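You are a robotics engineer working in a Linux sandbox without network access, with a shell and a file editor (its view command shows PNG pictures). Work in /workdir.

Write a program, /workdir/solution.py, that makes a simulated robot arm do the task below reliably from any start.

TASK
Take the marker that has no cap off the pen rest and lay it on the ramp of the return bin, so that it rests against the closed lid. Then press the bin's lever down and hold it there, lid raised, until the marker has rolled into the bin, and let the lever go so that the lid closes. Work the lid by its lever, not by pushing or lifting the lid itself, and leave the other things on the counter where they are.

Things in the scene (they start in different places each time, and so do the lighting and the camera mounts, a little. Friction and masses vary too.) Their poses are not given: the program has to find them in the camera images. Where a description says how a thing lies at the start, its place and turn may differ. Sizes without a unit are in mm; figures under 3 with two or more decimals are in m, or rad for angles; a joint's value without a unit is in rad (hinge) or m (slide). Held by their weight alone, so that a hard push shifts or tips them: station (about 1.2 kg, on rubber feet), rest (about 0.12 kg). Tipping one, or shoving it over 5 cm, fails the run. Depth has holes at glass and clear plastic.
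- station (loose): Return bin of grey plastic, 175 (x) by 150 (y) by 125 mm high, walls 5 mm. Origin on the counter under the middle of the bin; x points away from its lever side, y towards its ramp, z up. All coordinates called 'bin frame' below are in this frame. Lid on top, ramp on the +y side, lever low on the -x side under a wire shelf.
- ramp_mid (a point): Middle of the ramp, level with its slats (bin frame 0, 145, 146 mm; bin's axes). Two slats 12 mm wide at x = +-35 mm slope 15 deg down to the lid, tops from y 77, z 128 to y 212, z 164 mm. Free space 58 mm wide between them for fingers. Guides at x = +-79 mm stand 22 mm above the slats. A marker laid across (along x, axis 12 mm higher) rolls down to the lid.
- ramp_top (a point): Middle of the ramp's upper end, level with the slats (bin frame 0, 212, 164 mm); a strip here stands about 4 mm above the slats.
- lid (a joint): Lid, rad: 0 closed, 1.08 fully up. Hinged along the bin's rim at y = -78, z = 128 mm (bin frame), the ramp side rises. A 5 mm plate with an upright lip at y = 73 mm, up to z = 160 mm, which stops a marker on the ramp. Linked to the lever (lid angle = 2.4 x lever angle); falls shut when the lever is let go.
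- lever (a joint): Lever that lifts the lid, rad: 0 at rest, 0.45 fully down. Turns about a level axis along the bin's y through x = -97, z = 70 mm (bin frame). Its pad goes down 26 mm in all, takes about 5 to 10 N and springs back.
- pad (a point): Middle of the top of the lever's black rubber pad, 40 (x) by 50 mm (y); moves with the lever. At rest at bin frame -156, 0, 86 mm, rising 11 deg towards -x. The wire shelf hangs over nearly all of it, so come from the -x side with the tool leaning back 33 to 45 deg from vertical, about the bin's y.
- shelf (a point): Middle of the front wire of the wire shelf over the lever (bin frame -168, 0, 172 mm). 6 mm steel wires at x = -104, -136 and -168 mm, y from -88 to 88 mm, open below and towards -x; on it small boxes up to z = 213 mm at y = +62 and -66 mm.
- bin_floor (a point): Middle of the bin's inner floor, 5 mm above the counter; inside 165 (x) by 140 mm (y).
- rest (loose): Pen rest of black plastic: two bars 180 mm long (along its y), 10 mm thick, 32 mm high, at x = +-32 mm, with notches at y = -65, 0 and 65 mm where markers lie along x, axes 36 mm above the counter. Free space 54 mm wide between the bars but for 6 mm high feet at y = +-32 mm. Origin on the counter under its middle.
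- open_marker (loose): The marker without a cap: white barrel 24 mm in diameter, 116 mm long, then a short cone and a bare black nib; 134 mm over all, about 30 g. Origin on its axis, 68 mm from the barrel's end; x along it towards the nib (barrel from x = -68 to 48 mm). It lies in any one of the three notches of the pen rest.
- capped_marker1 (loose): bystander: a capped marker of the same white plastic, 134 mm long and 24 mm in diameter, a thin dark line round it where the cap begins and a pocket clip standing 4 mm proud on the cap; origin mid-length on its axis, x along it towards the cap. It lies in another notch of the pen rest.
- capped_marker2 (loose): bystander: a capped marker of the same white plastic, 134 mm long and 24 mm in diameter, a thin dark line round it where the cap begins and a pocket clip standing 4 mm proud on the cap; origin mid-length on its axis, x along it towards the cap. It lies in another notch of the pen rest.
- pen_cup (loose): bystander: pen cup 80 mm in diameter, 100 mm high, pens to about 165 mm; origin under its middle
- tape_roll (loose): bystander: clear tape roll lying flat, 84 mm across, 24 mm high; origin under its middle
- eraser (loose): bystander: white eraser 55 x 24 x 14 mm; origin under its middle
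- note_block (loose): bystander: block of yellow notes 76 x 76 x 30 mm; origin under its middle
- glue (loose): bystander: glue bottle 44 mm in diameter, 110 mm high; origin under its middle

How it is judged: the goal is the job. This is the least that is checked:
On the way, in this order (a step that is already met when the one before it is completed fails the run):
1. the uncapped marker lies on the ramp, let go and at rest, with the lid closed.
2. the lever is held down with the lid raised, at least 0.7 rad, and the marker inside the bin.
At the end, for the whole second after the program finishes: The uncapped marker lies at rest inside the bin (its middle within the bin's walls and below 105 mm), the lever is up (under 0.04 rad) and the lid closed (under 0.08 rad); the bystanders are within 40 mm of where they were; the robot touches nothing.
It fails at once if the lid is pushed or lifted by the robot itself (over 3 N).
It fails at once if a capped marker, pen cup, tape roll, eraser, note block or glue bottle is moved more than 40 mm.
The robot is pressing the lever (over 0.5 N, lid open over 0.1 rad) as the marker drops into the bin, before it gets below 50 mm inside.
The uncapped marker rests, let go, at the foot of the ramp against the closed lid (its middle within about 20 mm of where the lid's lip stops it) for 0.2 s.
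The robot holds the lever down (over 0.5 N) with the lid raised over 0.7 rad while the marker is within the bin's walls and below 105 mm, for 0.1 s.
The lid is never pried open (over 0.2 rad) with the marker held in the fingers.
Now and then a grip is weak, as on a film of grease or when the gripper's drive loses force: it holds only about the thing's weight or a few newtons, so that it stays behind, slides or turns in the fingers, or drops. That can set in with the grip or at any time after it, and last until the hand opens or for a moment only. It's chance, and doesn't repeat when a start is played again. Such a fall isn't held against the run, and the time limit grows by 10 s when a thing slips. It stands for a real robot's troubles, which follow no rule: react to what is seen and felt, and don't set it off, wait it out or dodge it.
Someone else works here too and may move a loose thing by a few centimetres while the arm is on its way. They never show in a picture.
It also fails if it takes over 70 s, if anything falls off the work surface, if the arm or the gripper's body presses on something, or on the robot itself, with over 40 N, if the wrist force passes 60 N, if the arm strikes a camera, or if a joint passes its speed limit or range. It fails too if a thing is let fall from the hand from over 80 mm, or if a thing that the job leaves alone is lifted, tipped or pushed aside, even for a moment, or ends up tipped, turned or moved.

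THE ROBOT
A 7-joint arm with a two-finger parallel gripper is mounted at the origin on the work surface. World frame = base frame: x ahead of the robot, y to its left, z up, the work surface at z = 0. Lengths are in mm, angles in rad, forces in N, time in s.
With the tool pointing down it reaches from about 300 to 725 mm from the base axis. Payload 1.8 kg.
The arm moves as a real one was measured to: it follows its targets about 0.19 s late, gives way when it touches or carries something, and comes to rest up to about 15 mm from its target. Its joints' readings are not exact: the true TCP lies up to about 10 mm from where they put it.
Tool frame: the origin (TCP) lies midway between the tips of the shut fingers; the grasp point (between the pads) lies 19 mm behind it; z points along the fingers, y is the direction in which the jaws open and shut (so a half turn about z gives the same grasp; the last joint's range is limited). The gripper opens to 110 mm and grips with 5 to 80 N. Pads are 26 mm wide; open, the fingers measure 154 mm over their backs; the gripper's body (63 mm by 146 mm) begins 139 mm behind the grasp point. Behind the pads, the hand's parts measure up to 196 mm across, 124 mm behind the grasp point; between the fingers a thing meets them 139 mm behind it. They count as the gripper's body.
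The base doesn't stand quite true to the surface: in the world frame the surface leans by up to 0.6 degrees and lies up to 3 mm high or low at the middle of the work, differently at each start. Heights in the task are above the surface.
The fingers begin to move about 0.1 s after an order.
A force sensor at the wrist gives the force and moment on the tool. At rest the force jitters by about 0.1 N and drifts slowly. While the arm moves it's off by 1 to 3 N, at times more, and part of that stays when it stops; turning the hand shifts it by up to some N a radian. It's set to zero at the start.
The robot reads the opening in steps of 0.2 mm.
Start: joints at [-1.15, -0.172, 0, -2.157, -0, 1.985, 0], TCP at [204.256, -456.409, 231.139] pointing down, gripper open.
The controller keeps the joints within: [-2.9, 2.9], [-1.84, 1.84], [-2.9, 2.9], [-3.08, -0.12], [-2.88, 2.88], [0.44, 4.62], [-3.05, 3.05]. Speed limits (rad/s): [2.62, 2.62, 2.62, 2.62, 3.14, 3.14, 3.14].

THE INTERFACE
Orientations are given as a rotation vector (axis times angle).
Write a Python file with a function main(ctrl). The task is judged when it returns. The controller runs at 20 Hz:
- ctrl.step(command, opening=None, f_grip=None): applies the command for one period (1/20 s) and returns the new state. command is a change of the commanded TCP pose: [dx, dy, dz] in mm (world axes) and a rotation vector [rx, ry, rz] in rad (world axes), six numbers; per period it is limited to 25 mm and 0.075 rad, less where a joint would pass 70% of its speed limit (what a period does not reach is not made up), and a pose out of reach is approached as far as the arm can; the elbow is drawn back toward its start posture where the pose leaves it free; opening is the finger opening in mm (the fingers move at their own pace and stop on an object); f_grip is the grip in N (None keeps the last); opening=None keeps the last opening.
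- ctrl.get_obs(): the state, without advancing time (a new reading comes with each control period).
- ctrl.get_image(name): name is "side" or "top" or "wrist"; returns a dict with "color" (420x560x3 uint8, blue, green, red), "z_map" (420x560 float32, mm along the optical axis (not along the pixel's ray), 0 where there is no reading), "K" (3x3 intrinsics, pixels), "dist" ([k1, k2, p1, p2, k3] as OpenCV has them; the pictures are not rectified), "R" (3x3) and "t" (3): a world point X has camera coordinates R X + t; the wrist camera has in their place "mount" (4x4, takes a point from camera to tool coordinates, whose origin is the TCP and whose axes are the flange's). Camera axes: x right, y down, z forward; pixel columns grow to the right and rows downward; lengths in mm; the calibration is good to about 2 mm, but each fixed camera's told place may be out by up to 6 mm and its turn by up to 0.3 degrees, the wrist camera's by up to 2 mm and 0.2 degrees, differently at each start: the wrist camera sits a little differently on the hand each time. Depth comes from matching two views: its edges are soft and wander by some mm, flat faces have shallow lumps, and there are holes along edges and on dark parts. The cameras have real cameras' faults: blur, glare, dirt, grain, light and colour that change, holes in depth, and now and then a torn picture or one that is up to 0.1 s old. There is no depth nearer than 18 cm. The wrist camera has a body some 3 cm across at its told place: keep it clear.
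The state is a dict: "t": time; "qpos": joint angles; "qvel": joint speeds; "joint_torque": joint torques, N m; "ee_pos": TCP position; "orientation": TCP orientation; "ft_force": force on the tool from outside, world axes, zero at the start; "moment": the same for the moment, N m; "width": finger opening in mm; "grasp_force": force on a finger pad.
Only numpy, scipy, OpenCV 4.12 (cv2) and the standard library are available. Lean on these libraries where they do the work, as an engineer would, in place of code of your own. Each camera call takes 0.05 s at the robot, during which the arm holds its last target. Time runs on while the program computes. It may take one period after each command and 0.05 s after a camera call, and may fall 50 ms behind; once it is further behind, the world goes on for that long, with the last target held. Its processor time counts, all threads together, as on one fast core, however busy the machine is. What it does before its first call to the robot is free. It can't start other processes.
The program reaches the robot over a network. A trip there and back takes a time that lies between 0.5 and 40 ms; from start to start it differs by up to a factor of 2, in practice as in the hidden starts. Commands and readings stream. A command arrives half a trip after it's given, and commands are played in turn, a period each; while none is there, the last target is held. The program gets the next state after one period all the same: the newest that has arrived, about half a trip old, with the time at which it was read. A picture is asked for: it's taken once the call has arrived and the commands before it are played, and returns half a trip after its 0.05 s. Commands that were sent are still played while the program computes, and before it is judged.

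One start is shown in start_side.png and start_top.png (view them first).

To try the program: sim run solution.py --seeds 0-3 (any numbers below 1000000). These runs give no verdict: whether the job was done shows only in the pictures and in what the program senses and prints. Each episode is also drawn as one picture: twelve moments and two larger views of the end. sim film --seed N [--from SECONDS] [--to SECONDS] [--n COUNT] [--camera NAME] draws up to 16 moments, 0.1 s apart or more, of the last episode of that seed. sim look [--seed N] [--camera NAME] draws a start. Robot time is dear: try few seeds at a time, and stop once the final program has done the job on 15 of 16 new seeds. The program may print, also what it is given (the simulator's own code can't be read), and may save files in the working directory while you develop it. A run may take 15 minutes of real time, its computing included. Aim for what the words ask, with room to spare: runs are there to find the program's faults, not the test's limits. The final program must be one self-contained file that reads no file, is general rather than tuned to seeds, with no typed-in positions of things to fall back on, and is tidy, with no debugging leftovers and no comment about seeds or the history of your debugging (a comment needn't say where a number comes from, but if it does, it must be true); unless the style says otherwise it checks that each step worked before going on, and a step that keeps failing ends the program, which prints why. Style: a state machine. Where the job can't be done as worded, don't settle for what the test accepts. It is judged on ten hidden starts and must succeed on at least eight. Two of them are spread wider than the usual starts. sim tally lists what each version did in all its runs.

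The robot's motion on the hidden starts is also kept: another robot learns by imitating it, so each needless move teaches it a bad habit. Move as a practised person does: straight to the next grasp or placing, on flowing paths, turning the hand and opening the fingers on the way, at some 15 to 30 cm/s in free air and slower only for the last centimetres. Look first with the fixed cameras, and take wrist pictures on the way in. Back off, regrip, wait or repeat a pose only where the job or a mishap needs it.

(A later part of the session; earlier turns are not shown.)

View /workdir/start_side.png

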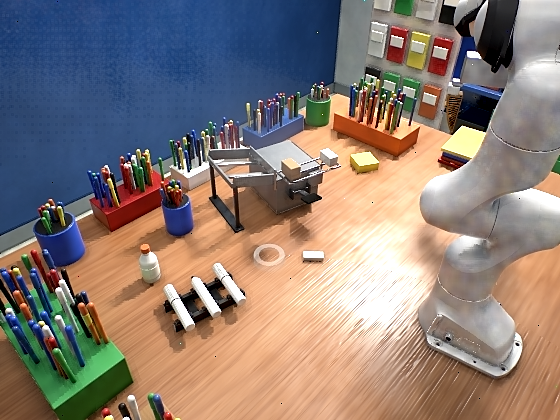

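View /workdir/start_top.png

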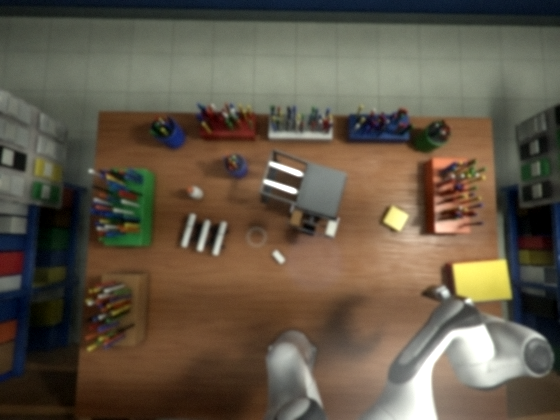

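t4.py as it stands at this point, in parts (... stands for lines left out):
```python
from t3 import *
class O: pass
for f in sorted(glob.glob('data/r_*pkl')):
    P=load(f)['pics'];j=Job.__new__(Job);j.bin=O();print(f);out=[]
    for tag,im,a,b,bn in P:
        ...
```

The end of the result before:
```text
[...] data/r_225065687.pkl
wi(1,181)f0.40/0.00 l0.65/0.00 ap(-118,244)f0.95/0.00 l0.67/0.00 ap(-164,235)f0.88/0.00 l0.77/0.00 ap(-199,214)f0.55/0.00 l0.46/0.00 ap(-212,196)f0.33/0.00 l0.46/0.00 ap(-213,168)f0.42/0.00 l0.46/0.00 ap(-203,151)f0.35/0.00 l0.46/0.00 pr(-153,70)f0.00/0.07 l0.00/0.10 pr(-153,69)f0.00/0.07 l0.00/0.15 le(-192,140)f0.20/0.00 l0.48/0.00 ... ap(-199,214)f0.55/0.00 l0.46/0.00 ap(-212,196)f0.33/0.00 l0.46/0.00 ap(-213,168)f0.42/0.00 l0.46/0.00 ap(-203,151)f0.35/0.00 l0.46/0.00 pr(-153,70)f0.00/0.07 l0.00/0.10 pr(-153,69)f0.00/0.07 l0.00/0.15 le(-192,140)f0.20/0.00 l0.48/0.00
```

```bash
cd /workdir; python3 - <<'E'
from ld import *
from solution import to_bin
for l in load('225065687',False)['log'][::2]:
    o=l['o']
    if o['t']>13: print('%.2f'%o['t'],l['st'][:5],to_bin(l['bin'],o['ee_pos']-[0,0,l['floor']]).round(0),np.array2string(o['qpos'],precision=3),l['trim'].round(2))
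E
sim film --seed 2 --from 9.8 --to 12.6 --n 12 --camera wrist
```

View /workdir/pics/film_21_5.png

```text
13.01 appro [-151.   47.  239.] [ 0.007 -0.458 -0.076 -2.439 -0.05   2.133  0.213] [-6.08  1.82 -2.48  0.01 -0.    0.  ]
13.18 appro [-178.   32.  226.] [-0.017 -0.588 -0.077 -2.591 -0.072  2.199  0.201] [-5.95  0.94 -2.17  0.01 -0.01  0.  ]
13.28 appro [-192.   23.  218.] [-0.033 -0.658 -0.08  -2.67  -0.082  2.228  0.19 ] [-6.07 -0.23 -0.81  0.01 -0.01  0.  ]
13.44 appro [-207.   10.  209.] [-0.06  -0.761 -0.09  -2.785 -0.101  2.29   0.169] [-6.29 -1.49  0.62  0.   -0.01  0.  ]
13.54 appro [-213.    5.  202.] [-0.073 -0.809 -0.095 -2.843 -0.11   2.327  0.159] [-6.61 -2.04  1.41  0.   -0.01  0.  ]
13.71 appro [-216.    2.  188.] [-0.09  -0.854 -0.098 -2.939 -0.128  2.444  0.157] [-6.12 -2.39  1.37  0.   -0.01  0.  ]
13.81 appro [-215.    2.  176.] [-0.096 -0.858 -0.098 -2.987 -0.137  2.512  0.157] [-5.65 -2.63  1.5   0.   -0.01  0.  ]
13.97 appro [-210.   -8.  162.] [-0.091 -0.854 -0.146 -3.048 -0.249  2.622  0.202] [-4.44 -3.19  1.87  0.   -0.01  0.  ]
14.07 appro [-208.  -13.  155.] [-0.063 -0.847 -0.22  -3.067 -0.364  2.66   0.261] [-2.44 -0.73  2.27  0.   -0.01  0.  ]
14.22 appro [-196.  -12.  151.] [-0.002 -0.814 -0.336 -3.076 -0.586  2.744  0.413] [-0.26  2.99  2.52  0.   -0.01  0.  ]
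14.32 press [-189.   -4.  148.] [ 0.015 -0.773 -0.358 -3.076 -0.664  2.802  0.483] [-0.93  5.3   0.86  0.   -0.01  0.  ]
14.43 press [-181.    1.  143.] [ 0.011 -0.72  -0.371 -3.076 -0.79   2.881  0.585] [-2.83  5.56 -1.59  0.   -0.01  0.  ]
14.53 press [-174.    4.  137.] [-0.042 -0.649 -0.354 -3.076 -0.932  2.989  0.7  ] [-5.28  4.34 -4.94  0.   -0.01  0.  ]
14.62 press [-171.    0.  128.] [-0.178 -0.573 -0.258 -3.076 -1.039  3.111  0.795] [-8.03  2.94 -8.05  0.   -0.01  0.  ]
14.72 press [-171.   -6.  118.] [-0.358 -0.512 -0.104 -3.076 -1.088  3.218  0.85 ] [ -9.33   2.85 -10.15   0.    -0.01   0.  ]
14.82 press [-173.   -9.  107.] [-0.535 -0.468  0.065 -3.075 -1.089  3.304  0.865] [ -8.3    4.22 -10.71   0.01  -0.01   0.  ]
14.93 press [-174.   -8.   98.] [-0.658 -0.436  0.198 -3.074 -1.064  3.358  0.866] [-4.61  5.99 -9.91  0.01 -0.01  0.  ]
15.03 press [-172.   -3.   91.] [-0.723 -0.41   0.292 -3.066 -1.021  3.382  0.866] [ 1.16  6.92 -8.72  0.01 -0.01  0.  ]
15.12 press [-166.   -3.   88.] [-0.77  -0.393  0.366 -3.054 -0.97   3.388  0.853] [ 1.16  6.92 -8.72  0.01 -0.01  0.  ]
15.22 press [-160.   -2.   87.] [-0.824 -0.38   0.443 -3.046 -0.912  3.403  0.825] [ 1.16  6.92 -8.72  0.01 -0.01  0.  ]
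15.32 press [-157.   -1.   85.] [-0.879 -0.369  0.515 -3.045 -0.858  3.424  0.791] [ 1.16  6.92 -8.72  0.01 -0.01  0.  ]
15.43 press [-155.   -1.   81.] [-0.925 -0.358  0.574 -3.045 -0.815  3.441  0.762] [ 1.16  6.92 -8.72  0.01 -0.01  0.  ]
15.53 press [-155.   -1.   78.] [-0.958 -0.347  0.614 -3.045 -0.785  3.452  0.741] [ 1.16  6.92 -8.72  0.01 -0.01  0.  ]
15.62 press [-155.   -1.   75.] [-0.976 -0.339  0.635 -3.044 -0.77   3.457  0.728] [ 1.16  6.92 -8.72  0.01 -0.01  0.  ]
15.72 press [-155.   -1.   74.] [-0.981 -0.333  0.638 -3.044 -0.766  3.459  0.722] [ 1.16  6.92 -8.72  0.01 -0.01  0.  ]
15.82 press [-155.   -1.   74.] [-0.983 -0.329  0.639 -3.043 -0.764  3.461  0.719] [ 1.16  6.92 -8.72  0.01 -0.01  0.  ]
15.93 press [-155.   -1.   73.] [-0.983 -0.328  0.64  -3.043 -0.763  3.461  0.718] [ 1.16  6.92 -8.72  0.01 -0.01  0.  ]
16.02 press [-155.   -1.   73.] [-0.984 -0.328  0.642 -3.043 -0.76   3.461  0.717] [ 1.16  6.92 -8.72  0.01 -0.01  0.  ]
16.12 press [-155.   -1.   73.] [-0.987 -0.327  0.646 -3.043 -0.756  3.461  0.714] [ 1.16  6.92 -8.72  0.01 -0.01  0.  ]
16.23 press [-155.   -1.   72.] [-0.993 -0.324  0.655 -3.043 -0.748  3.462  0.709] [ 1.16  6.92 -8.72  0.01 -0.01  0.  ]
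16.32 press [-154.   -1.   71.] [-1.002 -0.322  0.668 -3.042 -0.736  3.464  0.701] [ 1.16  6.92 -8.72  0.01 -0.01  0.  ]
16.43 press [-154.   -1.   71.] [-1.011 -0.319  0.68  -3.042 -0.726  3.467  0.694] [ 1.16  6.92 -8.72  0.01 -0.01  0.  ]
16.59 press [-154.   -1.   69.] [-1.027 -0.316  0.7   -3.042 -0.716  3.471  0.687] [ 1.16  6.92 -8.72  0.01 -0.01  0.  ]
16.69 press [-154.   -1.   69.] [-1.03  -0.316  0.704 -3.042 -0.713  3.472  0.685] [ 1.16  6.92 -8.72  0.01 -0.01  0.  ]
16.86 let_g [-154.   -1.   69.] [-1.033 -0.315  0.707 -3.042 -0.711  3.473  0.684] [ 1.16  6.92 -8.72  0.01 -0.01  0.  ]
16.96 let_g [-154.   -1.   69.] [-1.033 -0.315  0.708 -3.042 -0.711  3.473  0.683] [ 1.16  6.92 -8.72  0.01 -0.01  0.  ]
17.06 let_g [-154.   -1.   69.] [-1.033 -0.315  0.708 -3.042 -0.711  3.473  0.683] [ 1.16  6.92 -8.72  0.01 -0.01  0.  ]
17.16 let_g [-154.   -1.   69.] [-1.032 -0.315  0.705 -3.042 -0.711  3.473  0.684] [ 1.16  6.92 -8.72  0.01 -0.01  0.  ]
17.26 let_g [-153.   -1.   71.] [-1.012 -0.315  0.678 -3.043 -0.723  3.473  0.684] [ 1.16  6.92 -8.72  0.01 -0.01  0.  ]
17.36 let_g [-154.   -0.   75.] [-0.97  -0.315  0.61  -3.042 -0.77   3.471  0.702] [ 1.16  6.92 -8.72  0.01 -0.01  0.  ]
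17.46 let_g [-154.   -0.   80.] [-0.905 -0.317  0.515 -3.033 -0.845  3.454  0.744] [ 1.16  6.92 -8.72  0.01 -0.01  0.  ]
17.56 let_g [-153.   -0.   86.] [-0.813 -0.324  0.396 -3.017 -0.939  3.419  0.805] [ 1.16  6.92 -8.72  0.01 -0.01  0.  ]
17.66 let_g [-152.    1.   93.] [-0.678 -0.333  0.244 -2.997 -1.038  3.368  0.874] [ 1.16  6.92 -8.72  0.01 -0.01  0.  ]
17.76 let_g [-152.    5.   98.] [-0.508 -0.344  0.075 -2.985 -1.094  3.307  0.911] [ 1.16  6.92 -8.72  0.01 -0.01  0.  ]
17.86 let_g [-153.    6.  102.] [-0.326 -0.365 -0.096 -2.98  -1.097  3.229  0.906] [ 1.16  6.92 -8.72  0.01 -0.01  0.  ]
17.96 let_g [-154.    2.  107.] [-0.149 -0.41  -0.253 -2.979 -1.049  3.125  0.853] [ 1.16  6.92 -8.72  0.01 -0.01  0.  ]
18.06 let_g [-157.   -0.  115.] [-0.011 -0.477 -0.361 -2.979 -0.967  3.009  0.774] [ 0.08  7.07 -9.29  0.01 -0.01  0.  ]
18.16 let_g [-163.   -1.  124.] [ 0.077 -0.554 -0.42  -2.979 -0.899  2.898  0.712] [ -2.36   7.78 -10.78   0.01  -0.01   0.  ]
18.26 let_g [-172.   -4.  133.] [ 0.125 -0.634 -0.451 -2.986 -0.861  2.8    0.673] [ -5.     8.98 -12.52   0.01  -0.01   0.  ]
18.36 let_g [-182.   -5.  139.] [ 0.149 -0.706 -0.472 -3.002 -0.846  2.731  0.651] [ -7.07  10.83 -13.79   0.02  -0.01   0.  ]
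18.46 let_g [-191.   -3.  141.] [ 0.163 -0.762 -0.486 -3.021 -0.845  2.69   0.643] [ -8.19  12.67 -13.9    0.02  -0.01   0.  ]
picture: /workdir/pics/part_1_2.png
```

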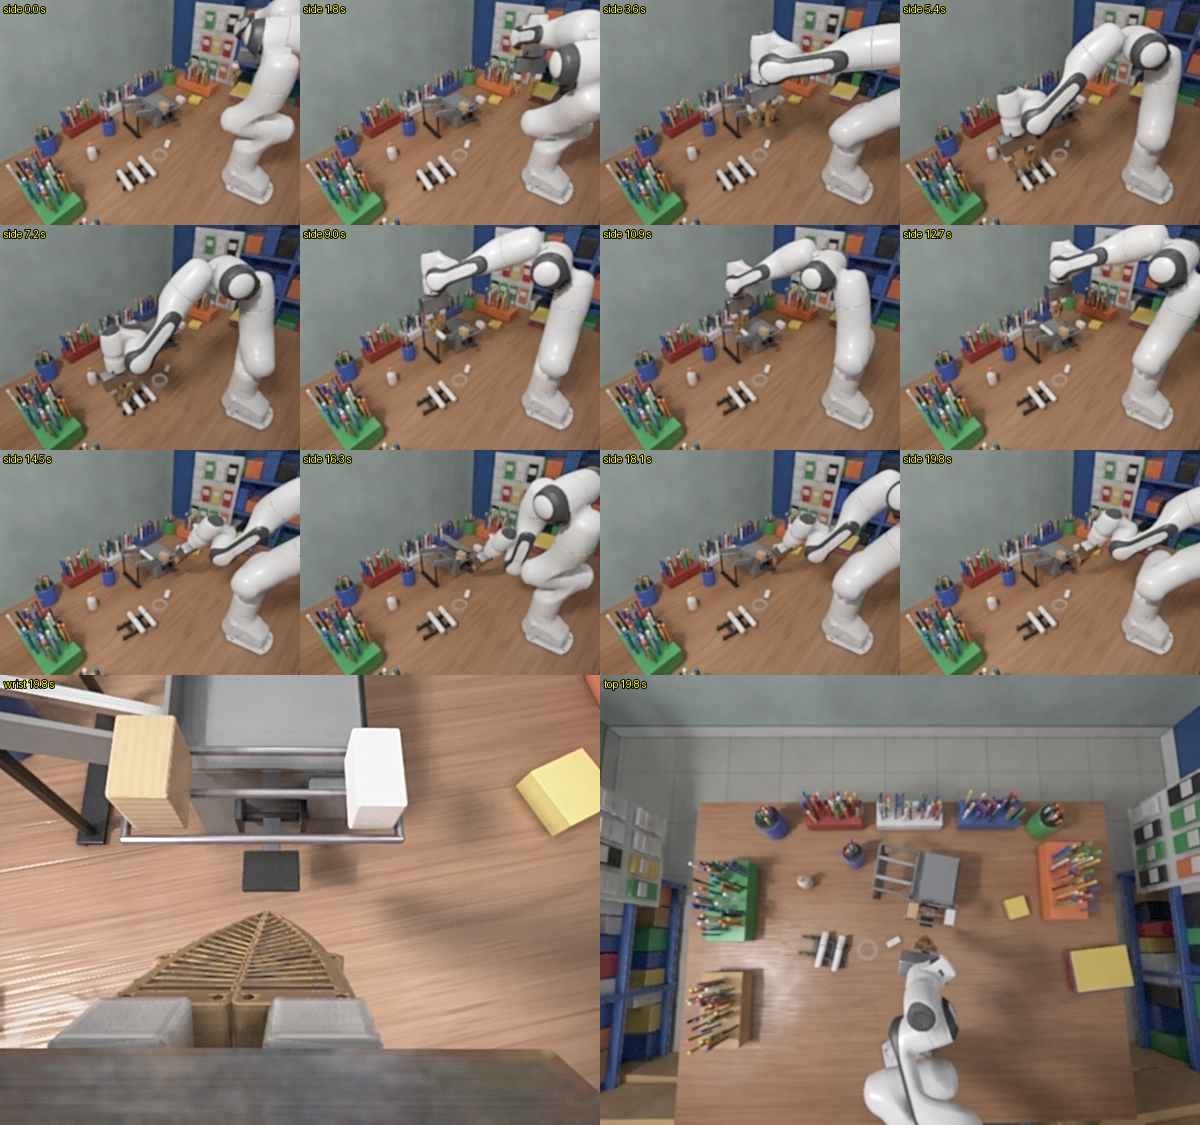

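```bash
cd /workdir; cat > k2.py <<'E'
from kin import *
def run(r,rel,roll,lean=0.6):
    yaw=rel;Rz=Rot.from_euler('Z',yaw).as_matrix()
    W=np.array([[0,122,210,0,0],[-140,50,250,.15,.4*roll],[-215,0,212,.3,.8*roll],[-195,0,150,.46,roll],[-151,0,100,lean,roll],[-151,0,66,lean,roll]])
    pts=np.vstack([np.linspace(a,b,14,endpoint=False) for a,b in zip(W,W[1:])]+[np.repeat(W[-1:],15,0)])
    q=np.array([0,.2,0,-1.8,0,2,0]);Q=[]
    for k,w in enumerate(pts):
        p=Rz@w[:3]+[r,0,0];R=Rot.from_euler('ZYX',[yaw,-w[3],np.pi+w[4]]).as_matrix()
        for i in range(30 if k==0 else 3):
            F=frames(q);T=F[-1];e=T[:3,3]+L*T[:3,2]
            J=np.array([np.r_[np.cross(f[:3,2],e-f[:3,3])/1000,f[:3,2]] for f in F]).T
            er=np.r_[(p-e)/1000,Rot.from_matrix(R@T[:3,:3].T).as_rotvec()]
            Ji=np.linalg.pinv(J);q=q+0.8*Ji@er+0.02*(np.eye(7)-Ji@J)@((q0-q)*np.array([0,0,1,0,0,0,0]))
        Q.append(q)
    Q=np.array(Q);return '%.2f/%.1f/%.1f'%(Q[:,3].min(),abs(Q[:,2]).max(),abs(np.diff(Q[28:],axis=0)).sum())
for r in(580,612,650,700):
  for rel in(-.2,0,.2,.45):
    print(r,rel,'  '.join(run(r,rel,ro) for ro in(-.5,-.35,-.2,0,.2,.35,.5)))
print(Rot.from_euler('ZYX',[0,-.6,np.pi+.3]).apply([0,0,-348]))
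E
python3 k2.py
```

View /workdir/pics/part_1_2.png

```text
580 -0.2 -2.74/0.3/2.9  -2.87/0.3/3.7  -3.00/0.5/5.0  -3.15/0.8/4.3  -3.21/0.3/3.5  -3.20/1.2/4.8  -3.16/1.3/5.3
580 0 -2.96/0.4/4.3  -3.06/0.7/6.1  -3.15/1.0/4.7  -3.20/0.1/2.6  -3.16/1.0/4.4  -3.08/1.1/5.2  -2.97/0.6/5.0
580 0.2 -3.14/1.3/5.9  -3.19/1.2/5.2  -3.21/0.4/4.1  -3.15/0.8/4.0  -3.02/0.8/5.5  -2.89/0.5/4.1  -2.75/0.4/3.3
580 0.45 -3.24/1.6/7.2  -3.20/0.1/3.1  -3.13/1.0/4.2  -2.97/0.8/5.4  -2.76/0.4/3.4  -2.61/0.4/2.8  -2.45/0.4/2.5
612 -0.2 -2.66/0.2/2.7  -2.78/0.3/3.4  -2.91/0.4/4.8  -3.05/1.0/4.7  -3.11/0.4/3.8  -3.10/1.3/5.1  -3.05/1.4/5.8
612 0 -2.87/0.3/3.9  -2.96/0.5/5.5  -3.05/1.1/5.1  -3.10/0.1/2.5  -3.06/1.1/4.7  -2.98/0.9/6.4  -2.88/0.5/4.4
612 0.2 -3.03/0.9/7.6  -3.08/1.3/5.4  -3.11/0.5/4.5  -3.06/1.0/4.3  -2.92/0.6/5.3  -2.79/0.4/3.7  -2.66/0.4/3.1
612 0.45 -3.13/1.6/6.9  -3.11/0.1/3.1  -3.04/1.2/4.5  -2.87/0.6/5.1  -2.67/0.3/3.1  -2.52/0.3/2.6  -2.36/0.3/2.4
650 -0.2 -2.55/0.2/2.5  -2.68/0.2/3.1  -2.79/0.3/4.3  -2.93/1.3/5.4  -2.99/0.6/4.6  -2.97/1.4/5.7  -2.92/0.7/6.6
650 0 -2.76/0.2/3.5  -2.84/0.3/4.8  -2.92/1.3/6.4  -2.99/0.1/2.3  -2.93/1.3/5.4  -2.86/0.5/5.3  -2.76/0.4/3.8
650 0.2 -2.91/0.4/5.6  -2.96/1.4/6.3  -2.99/0.7/5.4  -2.93/1.3/4.9  -2.80/0.4/4.6  -2.68/0.3/3.3  -2.56/0.3/2.8
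650 0.45 -3.01/1.7/6.9  -2.99/0.2/3.4  -2.92/1.4/5.1  -2.75/0.4/4.5  -2.56/0.3/2.8  -2.42/0.3/2.5  -2.26/0.3/2.1
700 -0.2 -2.41/0.1/2.3  -2.53/0.1/2.8  -2.64/0.2/3.7  -2.77/0.5/6.5  -2.83/1.8/7.9  -2.80/0.6/6.9  -2.75/0.3/4.8
700 0 -2.61/0.2/3.1  -2.69/0.2/4.0  -2.76/0.3/5.6  -2.83/0.0/2.1  -2.77/0.5/6.0  -2.70/0.3/4.2  -2.61/0.2/3.2
700 0.2 -2.74/0.2/4.5  -2.79/0.4/6.3  -2.83/1.8/7.9  -2.77/0.7/7.2  -2.64/0.2/3.8  -2.53/0.2/2.9  -2.41/0.2/2.5
700 0.45 -2.82/1.7/8.1  -2.84/0.5/4.7  -2.76/1.6/7.6  -2.60/0.2/3.7  -2.42/0.2/2.6  -2.27/0.2/2.2  -2.11/0.2/1.9
[-187.71939823 -102.84103192  274.38868359]
```

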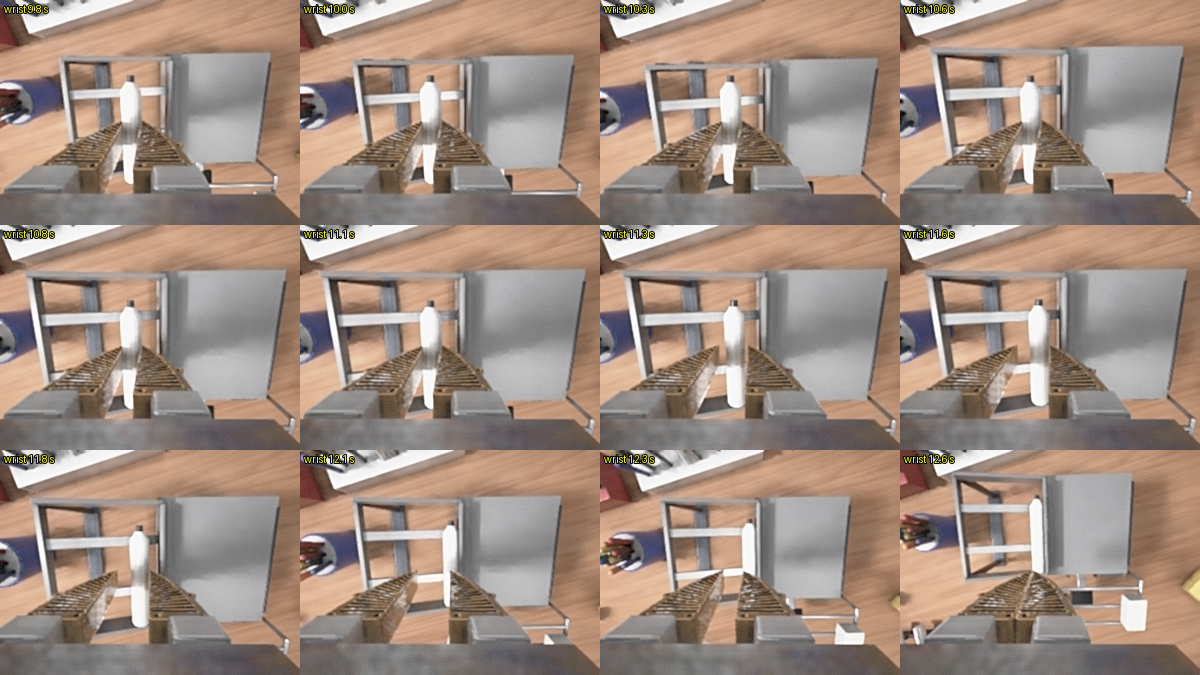

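```bash
cd /workdir; python3 - <<'E'
s=open('p1.py').read()
s=s.replace("A hand pose is (x, y, z, yaw, lean).","A hand pose is (x, y, z, yaw, lean, roll).")
a=s.index("def white_patches");b=s.index("def split_axis")
s=s[:a]+'''def patches(view, keep):
    """Point sets of the connected patches among the kept pixels."""
    bridge = np.ones((5, 5) if view.on_wrist else (3, 3), np.uint8)
    count, labels = cv2.connectedComponents(cv2.morphologyEx(keep.astype(np.uint8), cv2.MORPH_CLOSE, bridge))
    points, labels = view.points[keep], labels[keep]
    sizes = np.bincount(labels, minlength=count)
    return [points[labels == i].astype(float) for i in np.flatnonzero(sizes >= 60)]


'''+s[b:]
s=s.replace("white_patches(view, keep)","patches(view, keep)")
s=s.replace('''    def project(self, points):''','''    def white(self):
        """Pixels that are pale and about as bright as the counter, or brighter."""
        blue, green, red = cv2.split(cv2.blur(self.colour, (3, 3)) if self.on_wrist else self.colour)
        darkest, brightest = np.minimum(np.minimum(blue, green), red), np.maximum(np.maximum(blue, green), red)
        return (darkest > 0.6 * brightest) & (green > min(0.9 * self.brightness, 180))

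    def project(self, points):''')
s=s.replace('''    def tallest(self''','''    def free_spot(self, near):
        """The place closest to `near` with bare counter all round it; None if there is none."""
        top, side = self.maps
        taken = (top > 9) | ((top < -50) & ((side < -50) | (side > 9)))
        taken = cv2.morphologyEx(taken.astype(np.uint8), cv2.MORPH_OPEN, np.ones((2, 2), np.uint8))
        room = cv2.distanceTransform(1 - taken, cv2.DIST_L2, 5) * self.CELL
        places = self.LOW + self.CELL * np.argwhere(room > 80)
        reach = np.linalg.norm(places, axis=1)
        cost = np.linalg.norm(places - near[:2], axis=1) - 4 * np.minimum(room[room > 80], 140)
        cost[(reach < 330) | (reach > 620) | (places[:, 0] < 260)] = np.inf
        return places[cost.argmin()] if np.isfinite(cost).any() else None

    def tallest(self''')
s=s.replace('''    def _cells(self''','''    def surface(self):
        """Points on the bin's surface, in the bin frame."""
        cells = np.flatnonzero(abs(self.field) < 0.5 * self.CELL)[::3]
        return self.LOW + self.CELL * np.column_stack(np.unravel_index(cells, self.SHAPE))

    def _cells(self''')
open('p1.py','w').write(s)

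s=open('p2.py').read()
s=s[:s.index("# ---------------------------------------------------------------- the job")]
s=s.replace('''the wrist drawn back by `lean`."""
    return Rotation.from_euler("ZYX", [pose[3], -pose[4], np.pi])''','''the wrist drawn back by `lean`
    and swung to the right by `roll`."""
    return Rotation.from_euler("ZYX", [pose[3], -pose[4], np.pi + pose[5]])''')
s=s.replace("[0.0, 0.0, by, 0.0, 0.0]","[0.0, 0.0, by, 0.0, 0.0, 0.0]").replace("300.0, 300.0]","280.0, 280.0, 280.0]")
s=s.replace("yaw, pitch, _ = Rot","yaw, pitch, roll = Rot").replace("yaw, -pitch]","yaw, -pitch, roll % (2 * np.pi) - np.pi]")
s+='''# ---------------------------------------------------------------- the job

GRIP_FORCE = 25.0
RELEASE_OPENING = 42.0
BALANCE_POINT = 4.0             # from the marker's middle towards its blunt end
LAY_Y = 122.0                   # on the ramp, with room for a finger in front of the lid's lip
PRESS_LEAN = np.radians(35.0)
PRESS_X = -151.0                # fingertips; their rear edge bears on the pad 11 mm further out
PRESS_TOUCH_Z, PRESS_DOWN_Z = 91.0, 65.0
PRESS_FORCE_LIMIT = 13.0
BUMP_FORCE = 7.0


@dataclass(frozen=True)
class Grasp:
    opening: float = 52.0
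    depth: float = 17.0         # how far the fingertips go past the marker's axis
    shift: float = 0.0          # along the marker


class Failure(Exception):
    """The job cannot go on."""


class Job:
    """The state machine. Each state is a method that returns the next state, or None at the end.

    survey > reach > grasp > carry > lay > withdraw > approach_lever > press > let_go
    After a slip, lost_grip, set_down and search lead back into this chain.
    """

    TRIES = 4

    def __init__(self, ctrl):
        self.model = BinModel()
        self.ctrl = ctrl
        self.arm = Arm(ctrl)
        self.layout = None
        self.bin = None         # x, y, z, yaw
        self.marker = None      # x, y, z of its balance point, yaw, pitch
        self.held = None        # x, y, z of its middle in the tool frame, tilt
        self.nib_votes = 0      # above zero: the nib is on the camera's side of the hand
        self.grasp_style = Grasp()
        self.floors = deque(maxlen=3)
        self.last_look = 0
        self.setbacks = Counter()

    def run(self):
        state = self.survey
        while state is not None:
            state = state()

    def retry(self, state, reason):
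        print(f"{self.arm.time:.1f} s: {reason}")
        self.setbacks[reason] += 1
        if self.setbacks[reason] >= self.TRIES:
            raise Failure(f"{reason}, {self.TRIES} times")
        return state

    # -- looking

    def glance(self, every=4):
        """A wrist view if `every` periods have passed since the last one, else None."""
        if self.arm.ticks - self.last_look < every:
            return None
        self.last_look = self.arm.ticks
        try:
            view = self.arm.wrist_view()
        except BadPicture:
            return None
        self.floors.append(view.floor)
        self.arm.floor = float(np.median(self.floors))
        return view

    def off_bin(self, view, keep):
        """Of the pixels in `keep`, those that show neither the bin nor the counter."""
        keep = keep & view.valid & (view.points[..., 2] > 7)
        points = view.points[keep]
        keep[keep] = self.model.distance(to_bin(self.bin.value, points)) > 5
        return keep

    def markers_near(self, view, place, radius):
        x, y, z = np.moveaxis(view.points, -1, 0)
        near = (np.hypot(x - float(place[0]), y - float(place[1])) < radius) & (z < 200)
        sticks = find_sticks(view, self.off_bin(view, near & view.white()))
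        return [s for s in sticks if s.centre[2] > 0.7 * RADIUS and abs(s.axis[2]) < 0.6]

    def uncapped_near(self, view, place, radius):
        found = [s for s in self.markers_near(view, place, radius) if s.uncapped]
        return max(found, key=lambda s: (s.nib, -s.cap_line), default=None)

    def track_marker(self, view):
        if view is not None and (stick := self.uncapped_near(view, self.marker.value, 210)):
            self.marker.update(stick.pose(facing=self.marker.value[3]), self.arm.time)
            self.nib_votes = 0.7 * self.nib_votes + (1 if stick.nib else -1)

    def track_bin(self, view):
        if view is not None and (pose := self.model.fit(view, self.bin.value, search=48)) is not None:
            self.bin.update(pose, self.arm.time)

    def track_held(self, view):
        """Measure how the marker sits in the fingers."""
        if view is None:
            return
        x, y, z = np.moveaxis(view.in_tool, -1, 0)
        for stick in find_sticks(view, self.off_bin(view, (abs(y) < 16) & (abs(x) < 125) & (z < 45))):
            centre, axis = (stick.centre - view.tcp) @ view.tool, stick.axis @ view.tool
            at_pads = centre - axis * centre[0] / axis[0]
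            tilt = np.arctan2(-axis[2], axis[0])
            if abs(at_pads[1]) < 5 and -45 < at_pads[2] < 6:
                # An end that tips up comes too near the camera for depth, and seems cut short.
                if not stick.nib and (self.nib_votes > 0 or tilt > 0.1):
                    centre = at_pads + axis * self.held.value[0]
                self.held.update(np.r_[centre, tilt], self.arm.time)

    def ramp_foot(self, view):
        """Shares of a marker's back at the ramp's foot that are seen filled, and seen empty."""
        back = marker_on_ramp(RAMP_FOOT_Y) + RADIUS * unit(np.array([0.0, 0.2, 1.0]))
        return view.probe(np.array([from_bin(self.bin.value, back + [x, 0, 0]) for x in np.linspace(-50, 50, 40)]))

    def lid_top(self, view):
        """Shares of the closed lid's place, near its free edge, that are seen filled, and seen empty."""
        spots = [[x, y, LID_TOP] for x in range(-40, 51, 6) for y in (30, 40, 50)]
        return view.probe(np.array([from_bin(self.bin.value, spot) for spot in spots]))

    def holding(self):
        return 17.0 < self.arm.obs["width"] < 30.0

    def sits_well(self):
        """The marker can be laid level on the ramp with the fingertips clear of the slats."""
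        slide, _, depth, tilt = self.held.value
        return abs(tilt) < 0.3 and abs(slide) < (13 if depth < -11 else 35)

    # -- poses of the hand

    def grasp_pose(self, style=None):
        style = style or self.grasp_style
        x, y, z, yaw, pitch = self.marker.value
        pose = np.array([x, y, z, yaw, pitch - np.clip(pitch, -0.04, 0.04), 0.0])
        pose[:3] += hand_rotation(pose).apply([style.shift, 0.0, style.depth])
        pose[2] = max(pose[2], 3.0 + 13.0 * abs(np.sin(pose[4])))
        return pose

    def lay_pose(self):
        """Where the hand is when the marker lies level across the slats."""
        tilt = self.held.value[3]
        spot = from_bin(self.bin.value, marker_on_ramp(LAY_Y))
        pose = np.r_[spot, self.bin.value[3], np.clip(tilt, -0.03, 0.03) - tilt, 0.0]
        pose[:3] -= hand_rotation(pose).apply(self.held.value[:3])
        return pose

    def lever_roll(self):
        """Leaning straight back would fold the elbow to its stop, so the wrist also swings sideways,
        to the side on which it is further from the base."""
        x, y, _, yaw = self.bin.value
        turn = yaw - np.arctan2(y, x)
        side = 1.0 if turn > -0.04 else -1.0
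        return side * np.clip(0.62 - 1.1 * side * turn, 0.0, 0.48)

    def lever_path(self):
        """Waypoints from over the shelf to the pad pressed down, by name."""
        roll = self.lever_roll()

        def point(x, y, z, lean, rolled=1.0):
            return lambda: np.r_[from_bin(self.bin.value, [x, y, z]), self.bin.value[3], lean, rolled * roll]

        return SimpleNamespace(
            over_shelf=point(-140, 50, 250, 0.15, 0.4),
            before_shelf=point(-215, 0, 212, 0.3, 0.8),
            gate=point(-192, 0, 145, 0.48),
            under_shelf=point(PRESS_X - 5, 0, PRESS_TOUCH_Z + 12, PRESS_LEAN),
            over_pad=point(PRESS_X, 0, PRESS_TOUCH_Z + 5, PRESS_LEAN),
            down=point(PRESS_X, 0, PRESS_DOWN_Z, PRESS_LEAN))

    # -- small moves

    def line_up(self, gate, track, *estimates):
        """Go on only when the targets have been seen twice in one place and the hand is on its path."""
        arm = self.arm
        deadline = arm.time + 2.5
        while arm.time < deadline:
            if all(e.steady(arm.time) for e in estimates) and np.linalg.norm(arm.miss[:2]) < 9:
                return True
            arm.advance(gate(), MEDIUM)
            track(self.glance(every=3))
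        return False

    def rise_to(self, height, speed=MEDIUM):
        pose = raised(self.arm.lead, -self.arm.floor)
        pose[2] = max(pose[2], height)
        self.arm.move((lambda: pose, speed))

    def open_fingers(self, opening):
        self.arm.opening = opening
        for _ in range(15):
            self.arm.tick()
            if self.arm.obs["width"] > 26:
                break

    # -- states

    def survey(self):
        """Find the bin, the pen rest and the likeliest notch with the fixed cameras."""
        try:
            top, side = (View(self.ctrl.get_image(name)) for name in ("top", "side"))
        except BadPicture:
            return self.retry(self.survey, "the counter is not seen")
        self.layout = Layout([top, side])
        bin_pose, rest = self.layout.find_bin(), self.layout.find_rest()
        if bin_pose is None or rest is None:
            return self.retry(self.survey, "the bin or the pen rest is not found")
        fits = [pose for view in (top, side) if (pose := self.model.fit(view, bin_pose, search=16)) is not None]
        self.bin = Estimate(np.mean(fits or [bin_pose], axis=0))

        sticks = self.markers_near(side, rest, 140)

        def cap_line(notch):
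            return max((s.cap_line for s in sticks if np.linalg.norm(s.centre - notch) < 30), default=0.12)

        notches = [from_bin(rest, [0.0, y, REST_AXIS_HEIGHT]) for y in (0.0, -REST_PITCH, REST_PITCH)]
        self.marker = Estimate(np.r_[min(notches, key=cap_line), rest[3], 0.0])
        return self.reach

    def reach(self):
        """Bring the open fingers down round the marker, steering by the wrist camera."""
        arm = self.arm
        arm.opening, arm.grip = self.grasp_style.opening, GRIP_FORCE
        start = arm.pose

        def run_in():
            pose = self.grasp_pose()
            pose[:2] += 130 * unit(start[:2] - pose[:2])
            pose[2] = TRAVEL_HEIGHT
            return pose

        def over():
            pose = self.grasp_pose()
            pose[2] = max(min(pose[2] + 115, start[2]), pose[2] + 50, obstacle + 20)
            return pose

        def gate():
            return raised(self.grasp_pose(), 40)

        distance = np.linalg.norm((start - self.grasp_pose())[:2])
        obstacle = self.layout.tallest(run_in() if distance > 150 else start, self.grasp_pose(), 35)
        legs = [(run_in, FAST)] * bool(distance > 150) + [(over, FAST)] * bool(distance > 20) + [(gate, MEDIUM)]
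        for _ in arm.travel(*legs):
            if np.linalg.norm((arm.pose - self.marker.value[0:1].repeat(6))[:0]) + np.linalg.norm(arm.pose[:2] - self.marker.value[:2]) < 290:
                self.track_marker(self.glance())
        if not self.line_up(gate, self.track_marker, self.marker):
            return self.retry(self.search, "the marker is not seen where it should be")

        aimed, unloaded = self.marker.value, arm.force
        for _ in chain(arm.travel((self.grasp_pose, SLOW)), arm.settle(self.grasp_pose, 6.0)):
            if arm.pose[2] > self.grasp_pose()[2] + 18:
                self.track_marker(self.glance())
            moved = np.linalg.norm((self.marker.value - aimed)[:2]) > 10
            if moved or (arm.force - unloaded)[2] > BUMP_FORCE:
                arm.stop_here()
                self.rise_to(gate()[2] + 10)
                return self.retry(self.reach, "the marker has moved" if moved else "the fingers met something")
        return self.grasp

    def grasp(self):
        """Close the fingers and check that they hold a marker."""
        arm = self.arm
        arm.opening = 0.0
        for _ in range(16):
            width = arm.obs["width"]
            arm.tick()
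            if self.holding() and width - arm.obs["width"] < 2.0 and arm.obs["grasp_force"] > 0.2 * GRIP_FORCE:
                _, _, depth = hand_rotation(arm.pose).inv().apply(self.marker.value[:3] - arm.pose[:3])
                slide = BALANCE_POINT * np.sign(self.nib_votes) - self.grasp_style.shift
                self.held = Estimate([slide, 0.0, depth, 0.0])
                return self.carry
        self.open_fingers(self.grasp_style.opening)
        self.rise_to(self.grasp_pose()[2] + 50)
        return self.retry(self.reach, "the grasp did not hold")

    def watch_ramp(self, view):
        self.track_bin(view)
        self.track_held(view)

    def carry(self):
        """Lift the marker and take it over the ramp, watching both it and the bin."""
        arm = self.arm
        start = arm.pose
        height = max(215.0, self.layout.tallest(start, self.lay_pose(), 30) + 20)

        def lifted():
            return raised(start, 70)

        def climbed():
            pose = start + 0.4 * (self.lay_pose() - start)
            pose[2] = height
            return pose

        def over():
            return np.r_[self.lay_pose()[:2], height, self.lay_pose()[3:]]

        for _ in arm.travel((lifted, MEDIUM), (climbed, FAST), (over, FAST)):
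            if not self.holding():
                return self.lost_grip
            if np.linalg.norm((arm.pose - self.lay_pose())[:2]) < 230:
                self.watch_ramp(self.glance())
                if self.held.steady(arm.time) and not self.sits_well():
                    return self.retry(self.set_down, "the marker has shifted in the fingers")
        return self.lay

    def lay(self):
        """Lower the marker onto the slats and let it go."""
        arm = self.arm

        def gate():
            return raised(self.lay_pose(), 38)

        for _ in arm.travel((gate, MEDIUM)):
            if not self.holding():
                return self.lost_grip
            self.watch_ramp(self.glance())
        lined_up = self.line_up(gate, self.watch_ramp, self.bin, self.held)
        if not self.holding():
            return self.lost_grip
        if not (self.held.steady(arm.time) and self.sits_well()):
            return self.retry(self.set_down, "the marker has shifted in the fingers")
        if not lined_up:
            self.rise_to(TRAVEL_HEIGHT)
            return self.retry(self.lay, "the ramp is not seen")

        aimed, unloaded = self.lay_pose(), arm.force
        for _ in chain(arm.travel((self.lay_pose, SLOW)), arm.settle(self.lay_pose, 2.5, timeout=0.9)):
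            if not self.holding():
                break
            self.watch_ramp(self.glance())
            touched = (arm.force - unloaded)[2] > 4.0
            moved = np.linalg.norm((self.lay_pose() - aimed)[:2]) > 8
            if moved or (touched and arm.pose[2] > aimed[2] + 10):
                arm.stop_here()
                self.rise_to(gate()[2])
                return self.retry(self.lay, "the marker is not in line with the ramp")
            if touched:
                arm.stop_here()
                break
        self.open_fingers(RELEASE_OPENING)
        return self.withdraw

    def withdraw(self):
        """Rise from the ramp and see the marker lie against the lid."""
        arm = self.arm
        clear = raised(arm.pose, 75)
        for _ in arm.travel((lambda: clear, MEDIUM), (self.lever_path().over_shelf, FAST)):
            if arm.pose[2] > clear[2] - 35 and (view := self.glance()) is not None:
                if self.ramp_foot(view)[0] > 0.15:
                    return self.approach_lever
        return self.retry(self.search, "the marker is not at the foot of the ramp")

    def approach_lever(self):
        """Swing over the shelf and in under it, closing the fingers and leaning the hand back."""
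        arm, path = self.arm, self.lever_path()
        arm.opening = 0.0
        x, _, z = to_bin(self.bin.value, arm.pose[:3])
        if z > 160 or x > -150:
            legs = [(path.over_shelf, FAST)] * bool(x > -150) + [(path.before_shelf, FAST), (path.gate, 200.0)]
            for _ in arm.travel(*legs):
                if to_bin(self.bin.value, arm.pose[:3])[0] < -110:
                    self.track_bin(self.glance())
        if not self.line_up(path.gate, self.track_bin, self.bin):
            self.rise_to(210.0)
            return self.retry(self.approach_lever, "the lever is not seen")

        aimed, unloaded = path.over_pad(), arm.force
        for _ in chain(arm.travel((path.under_shelf, MEDIUM), (path.over_pad, SLOW)), arm.settle(path.over_pad, 9.0)):
            self.track_bin(self.glance())
            moved = np.linalg.norm((path.over_pad() - aimed)[:2]) > 14
            if moved or (np.linalg.norm(arm.force - unloaded) > BUMP_FORCE and arm.pose[2] > aimed[2] + 3):
                arm.stop_here()
                arm.move((path.gate, MEDIUM))
                return self.retry(self.approach_lever, "the bin has moved" if moved else "the hand met something")
        return self.press

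    def press(self):
        """Push the pad down and hold it until the marker has left the ramp."""
        arm, down = self.arm, self.lever_path().down
        unloaded = arm.force

        def load():
            return np.linalg.norm(arm.force - unloaded)

        for _ in arm.travel((down, 38.0)):
            arm.trimming = arm.pose[2] > PRESS_TOUCH_Z + 1      # the rubber pad holds the fingertips sideways
            if load() > PRESS_FORCE_LIMIT:
                break
        arm.trimming = False

        # The ramp's foot is half hidden from here: a look that shows it empty counts for more
        # than one that only fails to show the marker.
        evidence, deadline = 0, arm.time + 3.5
        while evidence < 4 and arm.time < deadline:
            short = arm.pose[2] - down()[2]
            if load() > PRESS_FORCE_LIMIT:
                arm.lead = raised(arm.lead, 0.5)
            elif short > 2 and arm.still():
                arm.lead = raised(arm.lead, -0.6)
            arm.tick()
            if short < 4 and (view := self.glance()) is not None:
                filled, empty = self.ramp_foot(view)
                lid_up = self.lid_top(view)[0] < 0.1
                evidence = evidence + (2 if empty > 0.04 else 1) if lid_up and filled < 0.08 else 0
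        return self.let_go

    def let_go(self):
        """Let the lever rise, draw back, and see the ramp empty and the lid closed."""
        arm, path = self.arm, self.lever_path()
        for _ in arm.travel((path.over_pad, SLOW), (path.gate, MEDIUM)):
            arm.trimming = arm.pose[2] > PRESS_TOUCH_Z + 4
        arm.trimming = True
        arm.hold(0.4)
        for _ in range(16):
            if (view := self.glance()) is not None:
                self.track_bin(view)
                if self.lid_top(view)[0] > 0.15 and self.ramp_foot(view)[0] < 0.1:
                    print("done: the marker is in the bin and the lid is closed")
                    return None
            arm.tick()
        return self.retry(self.approach_lever, "the marker did not roll in")

    # -- states after a mishap

    def lost_grip(self):
        """The fingers have closed further: the marker is gone, or hangs by its tip."""
        self.arm.hold(0.2)
        return self.retry(self.set_down if self.arm.obs["width"] > 4 else self.search, "the marker has slipped")

    def set_down(self):
        """Put a badly held marker on bare counter, to take it up afresh."""
        arm = self.arm
        spot = self.layout.free_spot(arm.pose)
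        if spot is None:
            raise Failure("there is no room to set the marker down")
        low = np.r_[spot, 9.0, np.arctan2(spot[1], spot[0]), -np.clip(self.held.value[3], -0.3, 0.3), 0.0]
        height = self.layout.tallest(arm.pose, spot, 75) + 60
        self.rise_to(height)
        arm.move((lambda: raised(low, max(height, 80.0)), FAST), (lambda: raised(low, 80.0), FAST))
        arm.hold(0.3)
        unloaded = arm.force
        for _ in chain(arm.travel((lambda: low, SLOW)), arm.settle(lambda: low, 2.0)):
            if (arm.force - unloaded)[2] > 5.0:
                arm.stop_here()
                break
        self.open_fingers(RELEASE_OPENING)
        arm.hold(0.3)
        self.marker = Estimate(np.r_[spot, RADIUS, low[3], 0.0])
        return self.search

    def search(self):
        """Find the marker again: first under the hand, then wherever it may have rolled."""
        arm = self.arm
        arm.opening = Grasp().opening
        self.rise_to(max(100.0, self.layout.tallest(arm.pose, arm.pose, 50) + 30))
        for place in chain([None], self.lookouts()):
            if place is not None:
                self.rise_to(TRAVEL_HEIGHT - 30, FAST)
                arm.move((lambda: place, FAST))
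            last, misses, deadline = None, 0, arm.time + 5.0
            while misses < 2 and arm.time < deadline:
                arm.hold(0.3)
                view = self.glance()
                self.track_bin(view)
                if view is not None and self.ramp_foot(view)[0] > 0.15:
                    return self.approach_lever
                stick = view and self.uncapped_near(view, arm.pose, 450)
                if stick is None:
                    misses += 1
                elif last is not None and np.linalg.norm(stick.centre - last.centre) < 5:
                    self.marker = Estimate(stick.pose(facing=np.arctan2(stick.centre[1], stick.centre[0])))
                    self.grasp_style = self.choose_grasp(view, stick)
                    return self.reach
                last = stick
        raise Failure("the marker cannot be found")

    def lookouts(self):
        """Poses from which to look for the marker, the likeliest first."""
        def above(point):
            bearing = np.arctan2(point[1], point[0])
            distance = np.clip(np.linalg.norm(point[:2]) - 70, 320, 640)
            return np.r_[rot_z(bearing)[:2, 0] * distance, TRAVEL_HEIGHT + 10, bearing, 0.0, 0.0]

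        def sighted():
            for name in ("side", "top"):
                try:
                    stick = self.uncapped_near(View(self.ctrl.get_image(name)), np.array([450.0, 0.0]), 480)
                except BadPicture:
                    continue
                if stick is not None:
                    return [above(stick.centre)]
            return []

        corners = [from_bin(self.bin.value, spot) for spot in ([0, 200, 0], [-200, 100, 0], [-100, -200, 0])]
        for point in [self.arm.pose, self.marker.value, *corners]:
            yield from sighted()
            yield above(point)

    def choose_grasp(self, view, stick):
        """A way to take the marker where it lies without touching anything else."""
        points = view.points[view.valid & (view.points[..., 2] > 8)]
        along, offset = split_axis(points, stick.centre, stick.axis)
        others = points[(abs(along) > 80) | (np.linalg.norm(offset, axis=1) > RADIUS + 4)]
        obstacles = np.vstack([others, self.model.surface() @ rot_z(self.bin.value[3]).T + self.bin.value[:3]])
        obstacles = obstacles[np.linalg.norm(obstacles[:, :2] - stick.centre[:2], axis=1) < 160]
        for shift, depth, opening in product((0.0, -9.0, 9.0, -26.0, 26.0), (17.0, 8.0), (52.0, 38.0)):
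            style = Grasp(opening, depth, shift)
            pose = self.grasp_pose(style)
            x, y, z = ((obstacles - pose[:3]) @ hand_rotation(pose).as_matrix()).T
            fingers = (z < 3) & (abs(x) < 17) & (abs(y) > 10) & (abs(y) < opening / 2 + np.minimum(7 - 0.4 * z, 40))
            body = (z < -135) & (abs(x) < 38) & (abs(y) < 85)
            camera = (z < -195) & (x > 0) & (x < 95) & (abs(y) < 55)
            if np.sum(fingers | body | camera) < 6 and 290 < np.linalg.norm(pose[:2]) < 730:
                return style
        raise Failure("the marker lies where the hand cannot get at it")


def main(ctrl):
    try:
        Job(ctrl).run()
    except Failure as reason:
        print(f"stopped: {reason}")
'''
s=s.replace("np.linalg.norm((arm.pose - self.marker.value[0:1].repeat(6))[:0]) + ","")
s=s.replace("BALANCE_POINT = 4.0             # from the marker's middle towards its blunt end\n","")
open('p2.py','w').write(s)
s=open('p1.py').read()
s=s.replace("from itertools import chain\n","from itertools import chain, product\nfrom types import SimpleNamespace\n")
s=s.replace("CONE_SLOPE = 0.72\n","CONE_SLOPE = 0.72\nBALANCE_POINT = 4.0             # from the marker's middle towards its blunt end\n")
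s=s.replace('''def slat_height(y):
    return 128.0 + (y - 77.0) * np.tan(RAMP_SLOPE)''','''def marker_on_ramp(y):
    """Middle of a marker that lies across the slats at this y, in the bin frame."""
    return np.array([0.0, y, 128.0 + (y - 77.0) * np.tan(RAMP_SLOPE) + RADIUS / np.cos(RAMP_SLOPE)])''')
s=s.replace('''(self.nib or self.whole)
''','''(self.nib or self.whole)

    def pose(self, facing):
        """Balance point, yaw and pitch; of the two opposite yaws, the one nearer to `facing`."""
        point = self.centre + self.axis * (-BALANCE_POINT if self.nib else BALANCE_POINT)
        axis = self.axis * np.copysign(1.0, self.axis @ rot_z(facing)[:, 0])
        return np.r_[point, np.arctan2(axis[1], axis[0]), np.arcsin(axis[2])]
''')
open('p1.py','w').write(s)
E
sh b.sh
cat > t5.py <<'E'
from t3 import *
import time
class O: pass
M=BinModel()
for f in sorted(glob.glob('data/r_*pkl')):
    P=load(f)['pics'];j=Job.__new__(Job);j.model=M;j.bin=O();j.arm=O();j.arm.time=0;j.nib_votes=1;j.held=Estimate([0,0,-17,0]);print(f);out=[]
    for tag,im,a,b,bn in P:
        if b['t']<20.5 and 'mount' in im:
            t=time.process_time();v=wv(im,a,b);j.bin.value=bn;p=to_bin(bn,v.tcp)
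            if tag=='reach':
                s=j.markers_near(v,v.tcp,400);out.append('|'+''.join('N' if k.uncapped and k.nib else 'u' if k.uncapped else 'c' if k.cap_line>.08 else '?' for k in s))
            elif tag in('carry','lay'):
                j.held=Estimate([99,0,-17,0]);j.track_held(v);out.append(str(j.held.value.round(1)[0]))
            elif tag!='press': out.append('%s%.2f/%.2f'%(tag[:1],*j.ramp_foot(v)))
    print(' '.join(out))
for f in sorted(glob.glob('data/[fg]*')):
    d=pickle.load(open(f,'rb'));vs=[View(d[n]) for n in('top','side')];L=Layout(vs);b=L.find_bin();j.bin.value=b
    print(b,L.free_spot(from_bin(b,[0,122,0])),[[(s.centre.round(),round(s.cap_line,2)) for s in j.markers_near(v,np.array([450.,0]),480) if s.uncapped] for v in vs],L.tallest(L.find_rest(),from_bin(b,[0,122,0]),30))
E
python3 t5.py
```

```text
data/r_224947002.pkl
|cN |ccN |ccN |ccN |ccN |ccN |cccN |ccN |ccN |cccN -0.2 -0.0 -0.6 -0.6 -0.3 0.2 -0.1 w0.40/0.00 a0.95/0.00 a0.78/0.00 a0.55/0.00 a0.47/0.00 a0.38/0.00 a0.47/0.00 a0.00/0.12 a0.00/0.05
data/r_225007617.pkl
|ccN |ccN |ccN |ccN |ccN |ccN |ccN |ccN |ccN |ccN |ccN 1.6 1.8 1.8 1.6 1.7 1.4 1.8 w0.47/0.00 a0.97/0.00 a0.93/0.00 a0.60/0.00 a0.50/0.00 a0.42/0.00 a0.45/0.00 l0.00/0.10
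data/r_225010589.pkl
|N |Nc |ccN |ccN |ccN |ccN |ccN |NccN |?ccN |ccN |ccN 1.6 1.8 1.6 1.6 1.6 1.3 1.7 w0.42/0.00 a0.65/0.00 a0.95/0.00 a0.62/0.00 a0.50/0.00 a0.42/0.00 a0.47/0.00 a0.00/0.12
data/r_225012175.pkl
|N? |cN |uu |uc |cc |ccN |cN |Ncc |Ncc |ccN |ccc 1.4 1.2 1.4 1.1 1.5 1.2 1.1 w0.47/0.00 a0.97/0.00 a0.75/0.00 a0.50/0.00 a0.45/0.00 a0.45/0.00 a0.53/0.00 a0.00/0.07
data/r_225013547.pkl
|cN |cuN |ccN |uNu |cNc |ccN |cuc |ccN |cNc |Ncc |Ncc 2.0 1.4 1.5 1.6 1.2 1.7 1.7 w0.45/0.00 a0.70/0.00 a0.90/0.00 a0.50/0.00 a0.47/0.00 a0.45/0.00 a0.50/0.00
data/r_225065687.pkl
|Nc |Nc |Ncc |cNc |Ncc |ccN |Ncc |ccN |ccN |ccN 0.8 0.5 0.5 -0.1 -0.2 0.8 0.5 w0.40/0.00 a0.88/0.00 a0.93/0.00 a0.57/0.00 a0.47/0.00 a0.42/0.00 a0.42/0.00 l0.00/0.12
[642. -66.   0.   0.] [468. 150.] [[(array([483., 412.,  31.]), np.float64(0.03)), (array([483., 344.,  31.]), np.float64(0.05)), (array([479., 279.,  31.]), np.float64(0.01))], [(array([709., -43., 133.]), np.float64(0.0)), (array([477., 405.,  34.]), np.float64(0.0))]] 172.5816192626953
[ 594. -120.    0.    0.] [546. 216.] [[(array([420., 330.,  27.]), np.float64(0.01)), (array([403., 393.,  30.]), np.float64(0.0)), (array([380., 453.,  30.]), np.float64(0.0))], [(array([390., 393.,  33.]), np.float64(0.0))]] 167.4110565185547
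[ 666.   -132.      0.     -0.28] [522. 108.] [[(array([459., 320.,  34.]), np.float64(0.03)), (array([455., 338.,   9.]), np.float64(0.03)), (array([465., 257.,  28.]), np.float64(0.0)), (array([446., 386.,  30.]), np.float64(0.04))], [(array([684., -51., 137.]), np.float64(0.01)), (array([464., 265.,  32.]), np.float64(0.0))]] 177.841796875
[ 570.   -240.      0.     -0.14] [600. 114.] [[(array([403., 310.,  33.]), np.float64(0.01)), (array([401., 244.,  31.]), np.float64(0.02)), (array([399., 176.,  31.]), np.float64(0.01)), (array([396., 193.,  11.]), np.float64(0.02))], [(array([404., 317.,  34.]), np.float64(0.02))]] 170.47723388671875
[ 588.   -180.      0.     -0.28] [552. 174.] [[(array([396., 382.,  32.]), np.float64(0.0)), (array([383., 318.,  30.]), np.float64(0.0)), (array([378., 253.,  28.]), np.float64(0.0)), (array([ 35., -21.,  57.]), np.float64(0.01))], [(array([400., 317.,  32.]), np.float64(0.0))]] 177.18101501464844
[ 630.   -282.      0.     -0.28] [612.  72.] [[(array([422., 186.,  31.]), np.float64(0.01)), (array([435., 122.,  30.]), np.float64(0.0)), (array([408., 247.,  34.]), np.float64(0.01)), (array([405., 265.,  10.]), np.float64(0.02))], [(array([ 594., -113.,  147.]), np.float64(0.0)), (array([431., 129.,  31.]), np.float64(0.0))]] 174.5238037109375
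[ 648.   -114.      0.     -0.28] [ 330. -144.] [[(array([473., 357.,  34.]), np.float64(0.03)), (array([475., 375.,  15.]), np.float64(0.05)), (array([460., 292.,  32.]), np.float64(0.02)), (array([465., 311.,  11.]), np.float64(0.03)), (array([448., 233.,  28.]), np.float64(0.0)), (array([ 32., -46.,  25.]), np.float64(0.0))], [(array([ 507., -393.,   17.]), np.float64(0.0)), (array([449., 229.,  31.]), np.float64(0.02))]] 179.74081420898438
[654.   -84.     0.    -0.28] [498. 174.] [[(array([441., 454.,  30.]), np.float64(0.03)), (array([425., 389.,  26.]), np.float64(0.03)), (array([415., 324.,  29.]), np.float64(0.01)), (array([417., 344.,  10.]), np.float64(0.03))], [(array([417., 384.,  32.]), np.float64(0.0))]] 176.7164764404297
[636.   -36.     0.    -0.28] [ 396. -198.] [[(array([449., 435.,  34.]), np.float64(0.05)), (array([445., 440.,  12.]), np.float64(0.0)), (array([442., 370.,  31.]), np.float64(0.04)), (array([433., 305.,  30.]), np.float64(0.01)), (array([ 33., -52.,  11.]), np.float64(0.02))], [(array([ 541., -394.,   17.]), np.float64(0.0)), (array([434., 301.,  33.]), np.float64(0.02))]] 172.89942932128906
[ 588. -258.    0.    0.] [606. 102.] [[(array([ 625., -251.,  130.]), np.float64(0.01)), (array([390., 223.,  28.]), np.float64(0.05)), (array([395., 159.,  29.]), np.float64(0.0)), (array([378., 286.,  29.]), np.float64(0.05)), (array([54., -2., 24.]), np.float64(0.0))], []] 176.1217041015625
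[ 618.   -216.      0.     -0.28] [510.  90.] [[(array([455., 234.,  30.]), np.float64(0.02)), (array([459., 252.,   9.]), np.float64(0.02)), (array([434., 364.,  26.]), np.float64(0.0)), (array([444., 298.,  30.]), np.float64(0.0))], [(array([436., 296.,  32.]), np.float64(0.0))]] 175.28578186035156
```

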